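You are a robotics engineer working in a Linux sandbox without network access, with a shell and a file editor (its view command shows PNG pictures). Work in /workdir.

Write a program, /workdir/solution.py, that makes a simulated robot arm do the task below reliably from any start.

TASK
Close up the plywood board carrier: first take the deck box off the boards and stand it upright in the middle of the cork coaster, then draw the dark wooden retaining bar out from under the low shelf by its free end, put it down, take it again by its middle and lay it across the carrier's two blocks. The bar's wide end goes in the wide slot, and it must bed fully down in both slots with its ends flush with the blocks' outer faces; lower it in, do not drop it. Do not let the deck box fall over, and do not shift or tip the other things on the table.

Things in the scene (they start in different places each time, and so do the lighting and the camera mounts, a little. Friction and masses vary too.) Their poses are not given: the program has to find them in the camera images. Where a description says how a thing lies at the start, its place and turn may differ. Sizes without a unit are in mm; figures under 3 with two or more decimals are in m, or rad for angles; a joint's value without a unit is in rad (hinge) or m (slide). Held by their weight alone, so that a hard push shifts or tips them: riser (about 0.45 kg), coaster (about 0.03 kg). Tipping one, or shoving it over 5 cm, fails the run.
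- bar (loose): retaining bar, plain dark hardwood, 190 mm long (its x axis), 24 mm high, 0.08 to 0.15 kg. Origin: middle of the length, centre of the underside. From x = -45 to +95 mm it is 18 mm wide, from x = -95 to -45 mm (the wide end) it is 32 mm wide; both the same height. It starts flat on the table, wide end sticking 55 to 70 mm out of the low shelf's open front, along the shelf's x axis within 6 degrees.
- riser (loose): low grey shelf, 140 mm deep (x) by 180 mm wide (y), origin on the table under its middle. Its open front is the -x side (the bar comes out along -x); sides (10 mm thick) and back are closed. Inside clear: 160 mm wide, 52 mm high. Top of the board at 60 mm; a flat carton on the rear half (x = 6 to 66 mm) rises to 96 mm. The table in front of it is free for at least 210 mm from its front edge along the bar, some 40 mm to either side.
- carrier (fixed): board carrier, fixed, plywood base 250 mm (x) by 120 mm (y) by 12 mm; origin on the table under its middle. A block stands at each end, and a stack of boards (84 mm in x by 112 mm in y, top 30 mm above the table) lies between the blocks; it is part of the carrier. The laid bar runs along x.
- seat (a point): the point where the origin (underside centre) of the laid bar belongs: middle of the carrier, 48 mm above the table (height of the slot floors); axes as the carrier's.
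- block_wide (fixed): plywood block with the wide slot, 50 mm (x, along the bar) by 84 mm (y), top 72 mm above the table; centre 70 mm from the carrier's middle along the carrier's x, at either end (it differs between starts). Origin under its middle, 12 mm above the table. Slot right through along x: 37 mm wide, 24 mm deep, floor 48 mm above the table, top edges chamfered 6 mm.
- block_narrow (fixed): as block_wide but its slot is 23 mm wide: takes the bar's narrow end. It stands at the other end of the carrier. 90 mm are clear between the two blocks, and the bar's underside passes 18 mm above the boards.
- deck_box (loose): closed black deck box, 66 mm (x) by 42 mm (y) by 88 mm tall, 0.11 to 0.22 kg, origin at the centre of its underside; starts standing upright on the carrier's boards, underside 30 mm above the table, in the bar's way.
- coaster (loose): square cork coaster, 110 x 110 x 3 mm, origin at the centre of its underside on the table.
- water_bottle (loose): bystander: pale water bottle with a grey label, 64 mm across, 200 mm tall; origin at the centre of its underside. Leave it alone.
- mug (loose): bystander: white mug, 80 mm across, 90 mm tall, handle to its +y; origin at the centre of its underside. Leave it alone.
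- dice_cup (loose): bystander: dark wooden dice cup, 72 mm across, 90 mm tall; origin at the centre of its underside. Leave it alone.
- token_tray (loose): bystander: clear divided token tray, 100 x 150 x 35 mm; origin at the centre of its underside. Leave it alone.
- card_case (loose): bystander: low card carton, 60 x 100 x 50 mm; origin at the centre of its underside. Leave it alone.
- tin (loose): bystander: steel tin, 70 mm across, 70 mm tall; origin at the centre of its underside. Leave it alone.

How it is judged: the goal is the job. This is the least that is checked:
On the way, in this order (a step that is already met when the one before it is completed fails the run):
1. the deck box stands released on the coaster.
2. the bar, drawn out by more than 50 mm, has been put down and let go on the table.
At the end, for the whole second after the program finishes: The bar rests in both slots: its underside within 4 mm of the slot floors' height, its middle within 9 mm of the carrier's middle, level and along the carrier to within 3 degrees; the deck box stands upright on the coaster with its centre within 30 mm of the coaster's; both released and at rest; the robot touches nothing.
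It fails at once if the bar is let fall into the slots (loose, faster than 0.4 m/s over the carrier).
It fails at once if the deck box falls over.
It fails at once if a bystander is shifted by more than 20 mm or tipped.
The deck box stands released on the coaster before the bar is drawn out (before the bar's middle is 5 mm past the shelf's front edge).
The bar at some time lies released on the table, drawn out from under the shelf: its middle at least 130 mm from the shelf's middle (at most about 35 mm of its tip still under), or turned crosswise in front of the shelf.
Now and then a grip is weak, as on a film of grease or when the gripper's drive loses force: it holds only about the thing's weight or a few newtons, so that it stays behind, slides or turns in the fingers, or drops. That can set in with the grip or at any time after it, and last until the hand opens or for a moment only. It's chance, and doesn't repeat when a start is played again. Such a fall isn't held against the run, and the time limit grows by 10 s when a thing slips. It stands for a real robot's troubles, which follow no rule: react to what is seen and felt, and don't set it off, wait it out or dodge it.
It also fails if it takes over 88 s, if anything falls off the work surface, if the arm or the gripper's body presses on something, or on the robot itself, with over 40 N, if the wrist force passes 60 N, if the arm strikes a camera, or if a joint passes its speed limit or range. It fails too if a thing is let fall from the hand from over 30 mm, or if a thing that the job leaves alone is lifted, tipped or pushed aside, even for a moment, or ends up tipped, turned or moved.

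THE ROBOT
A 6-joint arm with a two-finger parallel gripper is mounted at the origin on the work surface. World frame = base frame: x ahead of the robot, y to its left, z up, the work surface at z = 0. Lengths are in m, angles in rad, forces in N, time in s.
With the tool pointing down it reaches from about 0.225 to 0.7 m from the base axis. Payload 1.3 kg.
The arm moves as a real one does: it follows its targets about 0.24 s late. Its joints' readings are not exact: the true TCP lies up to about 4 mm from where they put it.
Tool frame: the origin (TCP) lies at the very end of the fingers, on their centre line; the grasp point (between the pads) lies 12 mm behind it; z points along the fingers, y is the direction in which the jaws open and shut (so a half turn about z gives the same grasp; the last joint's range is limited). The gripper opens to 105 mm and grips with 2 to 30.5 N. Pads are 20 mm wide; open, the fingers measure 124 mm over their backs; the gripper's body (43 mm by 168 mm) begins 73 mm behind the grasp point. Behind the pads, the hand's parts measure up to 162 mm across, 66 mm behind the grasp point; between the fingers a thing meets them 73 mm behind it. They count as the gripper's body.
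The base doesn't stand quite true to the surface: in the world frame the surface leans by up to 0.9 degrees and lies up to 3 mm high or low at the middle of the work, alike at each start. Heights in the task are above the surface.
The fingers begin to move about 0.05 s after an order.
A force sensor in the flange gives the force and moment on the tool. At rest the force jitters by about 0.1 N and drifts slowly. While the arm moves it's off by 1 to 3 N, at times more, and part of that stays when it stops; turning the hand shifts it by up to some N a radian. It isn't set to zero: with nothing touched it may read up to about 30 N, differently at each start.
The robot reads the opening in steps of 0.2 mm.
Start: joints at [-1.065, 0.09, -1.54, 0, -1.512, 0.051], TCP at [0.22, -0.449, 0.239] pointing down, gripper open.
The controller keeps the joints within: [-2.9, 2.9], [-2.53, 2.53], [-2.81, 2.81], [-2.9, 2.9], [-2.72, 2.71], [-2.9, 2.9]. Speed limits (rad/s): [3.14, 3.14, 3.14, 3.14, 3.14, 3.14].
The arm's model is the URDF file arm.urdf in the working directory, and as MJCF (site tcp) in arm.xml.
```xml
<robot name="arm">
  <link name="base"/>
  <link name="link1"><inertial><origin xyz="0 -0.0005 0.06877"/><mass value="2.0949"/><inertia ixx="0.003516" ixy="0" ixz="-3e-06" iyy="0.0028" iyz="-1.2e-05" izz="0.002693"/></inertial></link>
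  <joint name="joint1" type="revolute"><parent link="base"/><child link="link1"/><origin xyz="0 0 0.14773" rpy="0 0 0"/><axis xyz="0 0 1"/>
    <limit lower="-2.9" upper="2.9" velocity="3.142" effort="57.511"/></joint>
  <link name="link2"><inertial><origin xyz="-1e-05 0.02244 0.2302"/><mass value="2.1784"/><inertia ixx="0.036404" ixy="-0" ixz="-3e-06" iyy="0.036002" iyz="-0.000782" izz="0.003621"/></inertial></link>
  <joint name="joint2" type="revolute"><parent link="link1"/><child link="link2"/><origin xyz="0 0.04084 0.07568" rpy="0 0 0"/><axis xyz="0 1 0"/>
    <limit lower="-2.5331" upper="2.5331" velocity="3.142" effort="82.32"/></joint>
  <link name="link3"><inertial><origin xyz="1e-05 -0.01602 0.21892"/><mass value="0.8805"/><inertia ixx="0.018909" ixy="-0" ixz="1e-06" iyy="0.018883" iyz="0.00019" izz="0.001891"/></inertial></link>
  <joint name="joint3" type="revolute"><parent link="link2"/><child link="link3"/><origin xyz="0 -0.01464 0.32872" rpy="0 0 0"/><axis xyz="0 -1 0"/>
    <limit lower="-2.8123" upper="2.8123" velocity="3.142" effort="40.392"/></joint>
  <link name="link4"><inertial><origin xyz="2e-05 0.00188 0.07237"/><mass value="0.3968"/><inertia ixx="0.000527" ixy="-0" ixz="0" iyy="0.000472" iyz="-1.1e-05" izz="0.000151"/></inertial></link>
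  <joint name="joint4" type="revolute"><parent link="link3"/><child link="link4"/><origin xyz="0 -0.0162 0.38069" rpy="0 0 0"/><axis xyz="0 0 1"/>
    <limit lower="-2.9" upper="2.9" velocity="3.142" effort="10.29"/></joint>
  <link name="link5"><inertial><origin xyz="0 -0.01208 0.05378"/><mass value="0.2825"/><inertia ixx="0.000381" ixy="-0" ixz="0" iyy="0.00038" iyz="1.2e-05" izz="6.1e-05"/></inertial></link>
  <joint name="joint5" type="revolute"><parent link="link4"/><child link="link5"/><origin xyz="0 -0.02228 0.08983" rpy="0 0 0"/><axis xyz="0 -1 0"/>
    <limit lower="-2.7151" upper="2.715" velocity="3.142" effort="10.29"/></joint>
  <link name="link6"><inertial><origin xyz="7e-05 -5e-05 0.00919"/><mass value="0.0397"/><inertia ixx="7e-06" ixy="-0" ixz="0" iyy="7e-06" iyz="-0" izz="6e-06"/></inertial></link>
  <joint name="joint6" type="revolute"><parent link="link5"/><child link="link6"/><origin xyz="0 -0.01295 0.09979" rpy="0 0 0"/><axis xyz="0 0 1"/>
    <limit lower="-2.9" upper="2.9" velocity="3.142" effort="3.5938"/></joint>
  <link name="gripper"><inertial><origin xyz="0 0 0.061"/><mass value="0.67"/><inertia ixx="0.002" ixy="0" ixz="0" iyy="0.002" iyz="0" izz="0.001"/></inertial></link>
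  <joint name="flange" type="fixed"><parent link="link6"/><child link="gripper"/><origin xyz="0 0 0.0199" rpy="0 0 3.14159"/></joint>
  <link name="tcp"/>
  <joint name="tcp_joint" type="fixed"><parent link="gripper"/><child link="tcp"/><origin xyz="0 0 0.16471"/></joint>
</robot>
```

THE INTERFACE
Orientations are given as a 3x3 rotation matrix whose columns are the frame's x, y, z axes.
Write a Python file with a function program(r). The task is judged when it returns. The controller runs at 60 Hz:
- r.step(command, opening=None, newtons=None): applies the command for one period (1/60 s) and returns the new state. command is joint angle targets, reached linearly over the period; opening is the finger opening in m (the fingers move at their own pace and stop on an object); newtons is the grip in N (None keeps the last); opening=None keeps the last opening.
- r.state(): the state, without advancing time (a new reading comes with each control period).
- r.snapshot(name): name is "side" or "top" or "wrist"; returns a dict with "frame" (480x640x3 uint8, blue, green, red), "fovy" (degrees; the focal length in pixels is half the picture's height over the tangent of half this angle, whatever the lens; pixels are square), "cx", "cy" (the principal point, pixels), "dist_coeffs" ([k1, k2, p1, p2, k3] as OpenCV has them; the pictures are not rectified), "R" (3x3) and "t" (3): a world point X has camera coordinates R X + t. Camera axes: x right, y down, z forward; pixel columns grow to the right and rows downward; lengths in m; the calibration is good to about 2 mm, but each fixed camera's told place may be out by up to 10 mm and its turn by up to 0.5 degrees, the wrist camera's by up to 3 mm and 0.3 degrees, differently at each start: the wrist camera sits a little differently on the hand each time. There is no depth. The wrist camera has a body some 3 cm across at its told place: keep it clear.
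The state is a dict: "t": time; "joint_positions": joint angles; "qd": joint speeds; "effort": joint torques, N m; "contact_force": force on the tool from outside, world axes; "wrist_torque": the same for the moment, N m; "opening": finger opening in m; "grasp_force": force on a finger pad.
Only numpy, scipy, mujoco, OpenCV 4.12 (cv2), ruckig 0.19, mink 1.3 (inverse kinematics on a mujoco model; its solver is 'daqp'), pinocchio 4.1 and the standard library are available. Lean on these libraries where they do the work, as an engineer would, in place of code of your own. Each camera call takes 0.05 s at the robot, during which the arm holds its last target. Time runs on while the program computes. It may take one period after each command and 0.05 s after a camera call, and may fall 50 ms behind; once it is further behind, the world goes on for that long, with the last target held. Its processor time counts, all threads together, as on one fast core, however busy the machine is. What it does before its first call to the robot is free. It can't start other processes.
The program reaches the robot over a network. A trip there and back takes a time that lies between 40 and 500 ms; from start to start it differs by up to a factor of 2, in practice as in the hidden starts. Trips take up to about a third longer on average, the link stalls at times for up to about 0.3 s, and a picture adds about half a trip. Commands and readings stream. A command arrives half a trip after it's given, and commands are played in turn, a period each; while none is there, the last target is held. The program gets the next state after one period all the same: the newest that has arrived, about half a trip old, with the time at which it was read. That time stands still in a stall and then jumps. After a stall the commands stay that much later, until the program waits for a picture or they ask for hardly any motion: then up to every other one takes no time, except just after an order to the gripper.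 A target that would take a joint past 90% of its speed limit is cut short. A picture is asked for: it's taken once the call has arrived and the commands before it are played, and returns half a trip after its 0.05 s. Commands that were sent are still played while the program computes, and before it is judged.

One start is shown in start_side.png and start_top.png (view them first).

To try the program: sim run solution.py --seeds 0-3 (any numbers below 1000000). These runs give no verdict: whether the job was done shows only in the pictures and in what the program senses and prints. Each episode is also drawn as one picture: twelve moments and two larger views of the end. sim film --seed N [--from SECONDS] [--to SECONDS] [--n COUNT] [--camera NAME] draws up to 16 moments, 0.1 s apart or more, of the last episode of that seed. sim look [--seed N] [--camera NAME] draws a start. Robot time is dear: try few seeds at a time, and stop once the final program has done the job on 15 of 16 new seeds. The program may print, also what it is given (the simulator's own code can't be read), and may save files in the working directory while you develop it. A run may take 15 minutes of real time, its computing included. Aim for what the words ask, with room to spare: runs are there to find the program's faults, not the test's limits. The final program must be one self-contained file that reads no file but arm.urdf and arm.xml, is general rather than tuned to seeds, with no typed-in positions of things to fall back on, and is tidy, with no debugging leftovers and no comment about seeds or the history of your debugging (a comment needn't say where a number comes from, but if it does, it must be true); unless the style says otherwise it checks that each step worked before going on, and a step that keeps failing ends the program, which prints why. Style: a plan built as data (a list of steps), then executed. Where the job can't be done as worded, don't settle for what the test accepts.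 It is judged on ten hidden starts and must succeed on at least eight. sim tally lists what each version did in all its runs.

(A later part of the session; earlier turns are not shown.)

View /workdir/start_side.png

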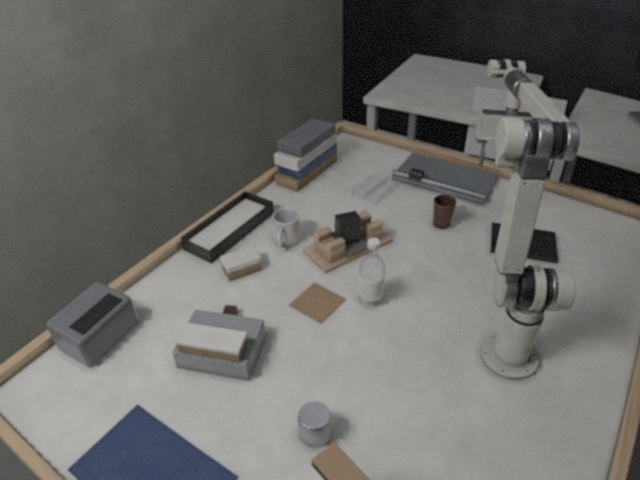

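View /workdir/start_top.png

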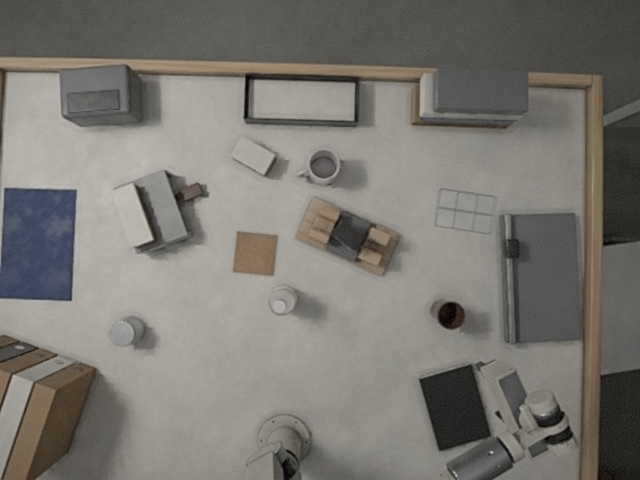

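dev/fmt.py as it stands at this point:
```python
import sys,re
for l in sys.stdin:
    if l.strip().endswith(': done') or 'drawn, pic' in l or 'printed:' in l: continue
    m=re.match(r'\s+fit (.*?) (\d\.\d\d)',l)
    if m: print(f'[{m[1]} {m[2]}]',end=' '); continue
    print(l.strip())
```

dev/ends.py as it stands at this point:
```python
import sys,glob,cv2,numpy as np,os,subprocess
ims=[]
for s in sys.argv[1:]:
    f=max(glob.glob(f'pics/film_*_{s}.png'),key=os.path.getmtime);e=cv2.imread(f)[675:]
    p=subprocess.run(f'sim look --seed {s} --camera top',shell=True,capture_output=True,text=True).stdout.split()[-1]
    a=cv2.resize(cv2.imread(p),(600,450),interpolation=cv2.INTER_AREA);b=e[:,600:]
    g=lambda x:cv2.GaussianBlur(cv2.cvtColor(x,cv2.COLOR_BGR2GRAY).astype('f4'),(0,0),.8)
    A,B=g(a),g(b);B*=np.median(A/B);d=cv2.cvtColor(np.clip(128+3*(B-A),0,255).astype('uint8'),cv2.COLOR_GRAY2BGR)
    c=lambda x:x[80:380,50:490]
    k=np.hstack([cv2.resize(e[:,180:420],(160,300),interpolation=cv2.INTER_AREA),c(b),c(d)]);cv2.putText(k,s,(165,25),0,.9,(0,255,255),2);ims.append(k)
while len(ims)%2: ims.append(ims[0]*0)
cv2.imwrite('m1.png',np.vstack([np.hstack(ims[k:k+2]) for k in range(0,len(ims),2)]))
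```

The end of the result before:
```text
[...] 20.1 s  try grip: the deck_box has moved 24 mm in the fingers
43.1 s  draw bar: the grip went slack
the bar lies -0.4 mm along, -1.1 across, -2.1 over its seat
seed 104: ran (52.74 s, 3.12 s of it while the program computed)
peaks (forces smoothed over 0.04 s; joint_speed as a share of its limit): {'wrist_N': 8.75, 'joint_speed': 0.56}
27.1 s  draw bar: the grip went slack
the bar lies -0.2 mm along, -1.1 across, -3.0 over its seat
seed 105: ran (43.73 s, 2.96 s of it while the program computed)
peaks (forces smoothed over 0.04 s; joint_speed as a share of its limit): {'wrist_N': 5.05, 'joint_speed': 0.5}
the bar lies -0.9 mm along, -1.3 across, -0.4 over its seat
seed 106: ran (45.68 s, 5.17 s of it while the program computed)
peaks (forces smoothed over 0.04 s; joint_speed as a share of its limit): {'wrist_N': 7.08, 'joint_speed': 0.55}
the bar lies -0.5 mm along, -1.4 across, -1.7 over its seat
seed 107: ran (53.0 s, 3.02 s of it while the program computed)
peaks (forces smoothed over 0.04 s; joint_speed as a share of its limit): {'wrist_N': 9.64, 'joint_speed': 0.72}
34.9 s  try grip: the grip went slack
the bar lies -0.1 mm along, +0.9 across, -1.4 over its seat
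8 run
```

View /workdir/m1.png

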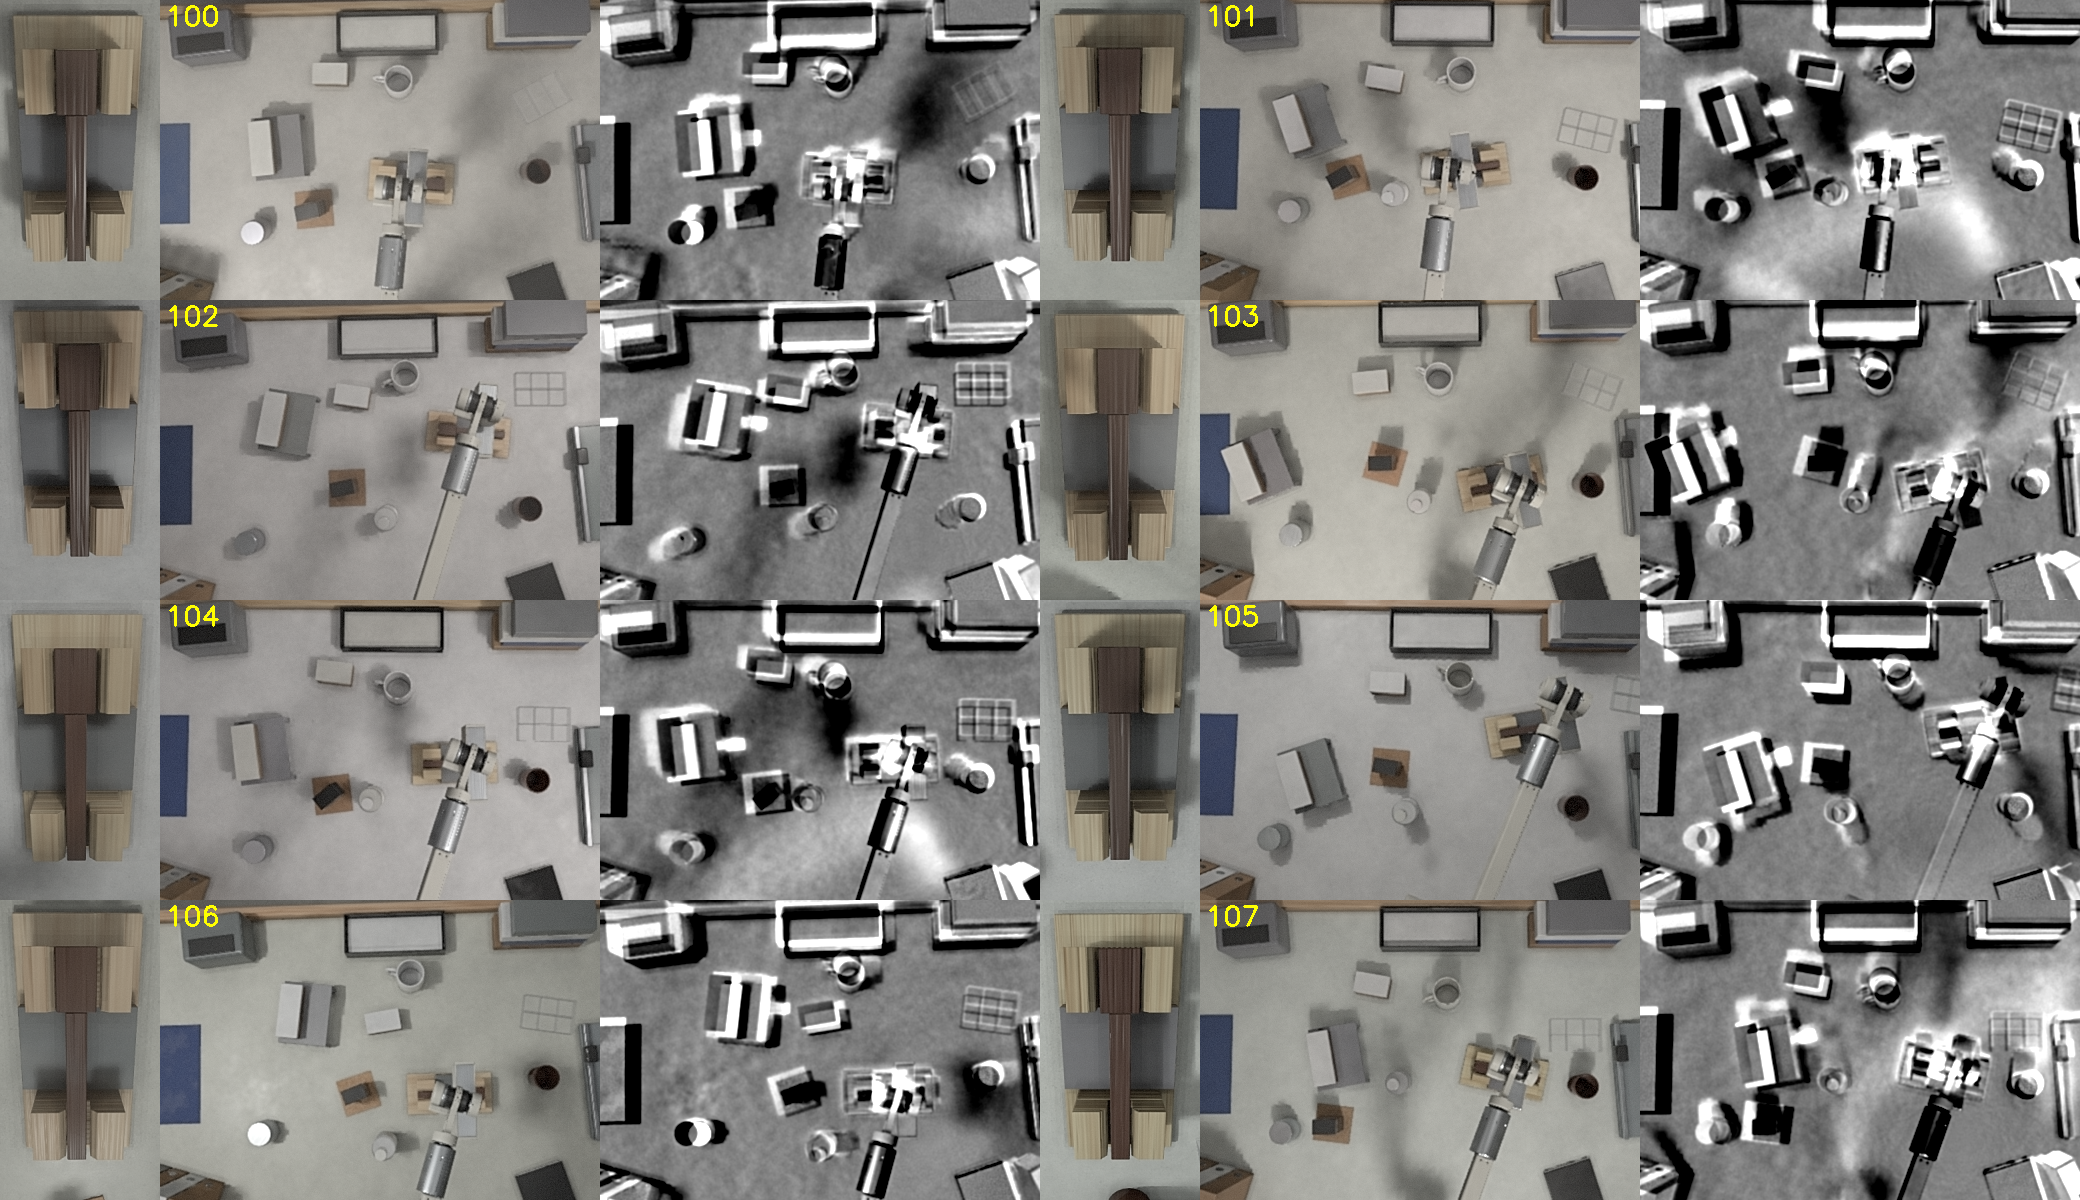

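```bash
cd /workdir; python - <<'E'
t=open('dev/ends.py').read()
t=t.replace("A,B=g(a),g(b);","""sf=cv2.SIFT_create(contrastThreshold=.02);(k1,d1),(k2,d2)=[sf.detectAndCompute(x,None) for x in(a,b)]
    m=[p for p,q in cv2.BFMatcher().knnMatch(d1,d2,k=2) if p.distance<.75*q.distance]
    H,_=cv2.findHomography(np.float32([k1[p.queryIdx].pt for p in m]),np.float32([k2[p.trainIdx].pt for p in m]),cv2.RANSAC,1.)
    a=cv2.warpPerspective(a,H,(600,450),borderMode=cv2.BORDER_REPLICATE)
    A,B=g(a),g(b);""")
open('dev/ends.py','w').write(t)
E
python dev/ends.py $(seq 100 107); ls pics/film_*_100.png
```

View /workdir/m1.png

```text
pics/film_41_100.png
```

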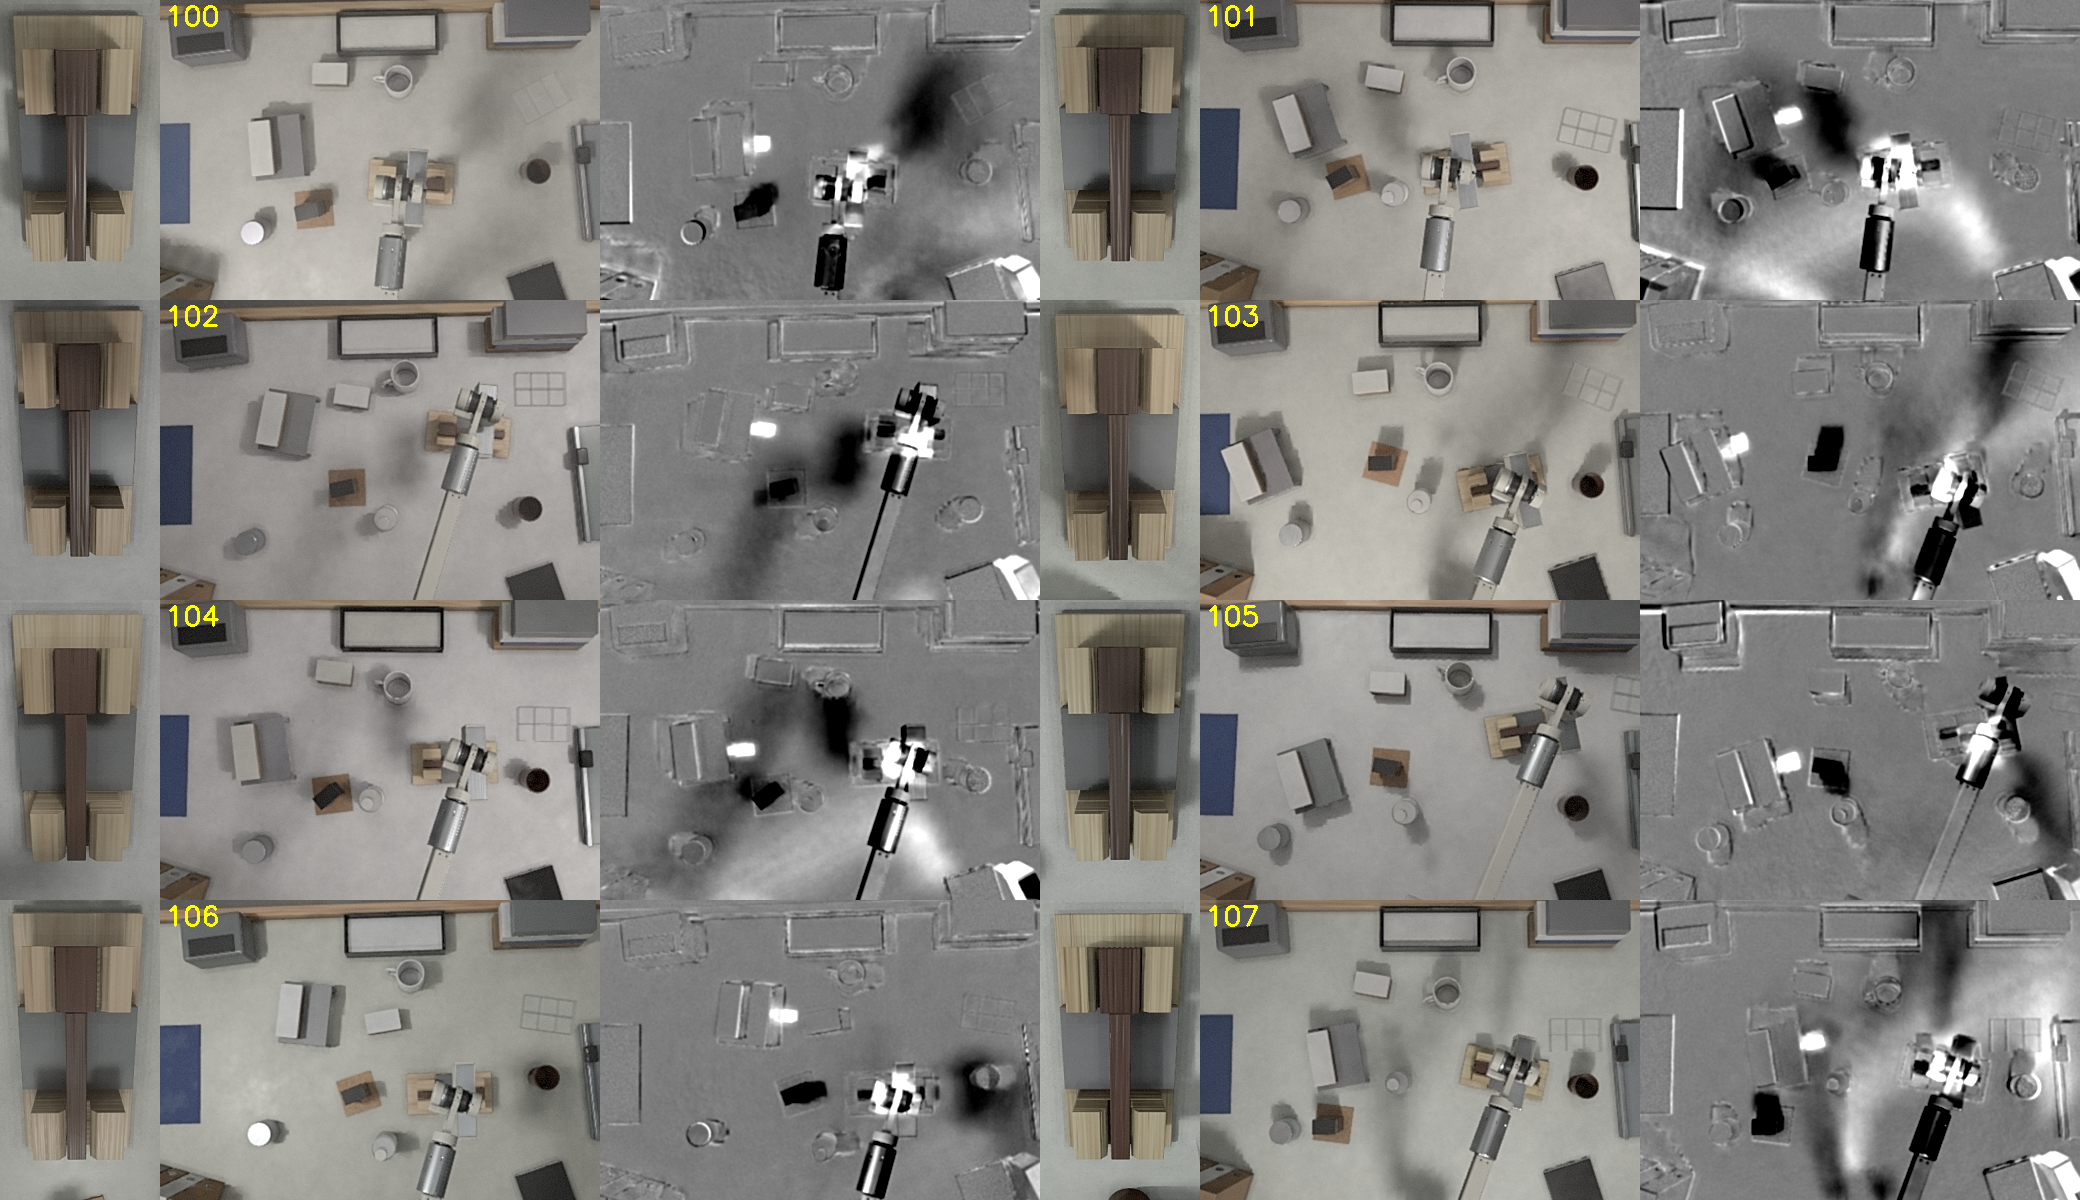

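```bash
cd /workdir; sim run solution.py --seeds 108-115 | tee data/v2.txt | python dev/fmt.py; python dev/ends.py $(seq 108 115)
```

View /workdir/m1.png

View /workdir/pics/film_41_100.png

```text
seed 108: ran (60.83 s, 4.55 s of it while the program computed)
peaks (forces smoothed over 0.04 s; joint_speed as a share of its limit): {'wrist_N': 9.5, 'joint_speed': 0.57}
11.7 s  try grip: the deck_box has moved 22 mm in the fingers
43.9 s  try grip: the grip went slack
the bar lies -0.1 mm along, -1.3 across, -1.8 over its seat
seed 109: ran (43.44 s, 3.88 s of it while the program computed)
peaks (forces smoothed over 0.04 s; joint_speed as a share of its limit): {'wrist_N': 11.81, 'joint_speed': 0.57}
12.7 s  try grip: the deck_box has moved 24 mm in the fingers
21.7 s  try grip: the deck_box has moved 24 mm in the fingers
30.8 s  try grip: the deck_box has moved 24 mm in the fingers
39.7 s  try grip: the deck_box has moved 24 mm in the fingers
giving up: 'try grip' failed 4 times, last because the deck_box has moved 24 mm in the fingers
seed 110: ran (44.9 s, 2.9 s of it while the program computed)
peaks (forces smoothed over 0.04 s; joint_speed as a share of its limit): {'wrist_N': 6.88, 'joint_speed': 0.72}
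the bar lies -0.8 mm along, +1.0 across, -0.5 over its seat
seed 111: ran (52.98 s, 3.59 s of it while the program computed)
peaks (forces smoothed over 0.04 s; joint_speed as a share of its limit): {'wrist_N': 23.96, 'joint_speed': 0.56}
12.7 s  try grip: the grip went slack
41.5 s  draw bar: the fingers do not reach their opening
43.6 s  measure shelf and bar: the fingers do not reach their opening
45.6 s  measure shelf and bar: the fingers do not reach their opening
47.6 s  measure shelf and bar: the fingers do not reach their opening
49.6 s  measure shelf and bar: the fingers do not reach their opening
giving up: 'measure shelf and bar' failed 4 times, last because the fingers do not reach their opening
seed 112: ran (38.58 s, 12.53 s of it while the program computed)
peaks (forces smoothed over 0.04 s; joint_speed as a share of its limit): {'wrist_N': 8.92, 'joint_speed': 0.63}
21.5 s  take bar end: there is no clear way to draw the bar out
26.0 s  take bar end: there is no clear way to draw the bar out
29.9 s  take bar end: there is no clear way to draw the bar out
33.3 s  take bar end: there is no clear way to draw the bar out
giving up: 'take bar end' failed 4 times, last because there is no clear way to draw the bar out
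seed 113: ran (60.94 s, 6.57 s of it while the program computed)
peaks (forces smoothed over 0.04 s; joint_speed as a share of its limit): {'wrist_N': 18.69, 'joint_speed': 0.69}
35.3 s  try grip: the grip went slack
50.4 s  check bar is laid: the bar lies +2.8 mm along, +2.7 across, +14.0 over its seat
52.2 s  find bar: the bar is not seen where it should be (edge support 0.41)
54.1 s  find bar: the bar is not seen where it should be (edge support 0.40)
56.3 s  find bar: the bar is not seen where it should be (edge support 0.43)
58.4 s  find bar: the bar is not seen where it should be (edge support 0.41)
giving up: 'find bar' failed 4 times, last because the bar is not seen where it should be (edge support 0.41)
seed 114: ran (43.37 s, 2.6 s of it while the program computed)
peaks (forces smoothed over 0.04 s; joint_speed as a share of its limit): {'wrist_N': 5.98, 'joint_speed': 0.56}
the bar lies -0.0 mm along, -1.0 across, -1.8 over its seat
seed 115: ran (46.25 s, 3.42 s of it while the program computed)
peaks (forces smoothed over 0.04 s; joint_speed as a share of its limit): {'wrist_N': 7.44, 'joint_speed': 0.72}
the bar lies +0.7 mm along, +1.1 across, -2.1 over its seat
8 run
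```

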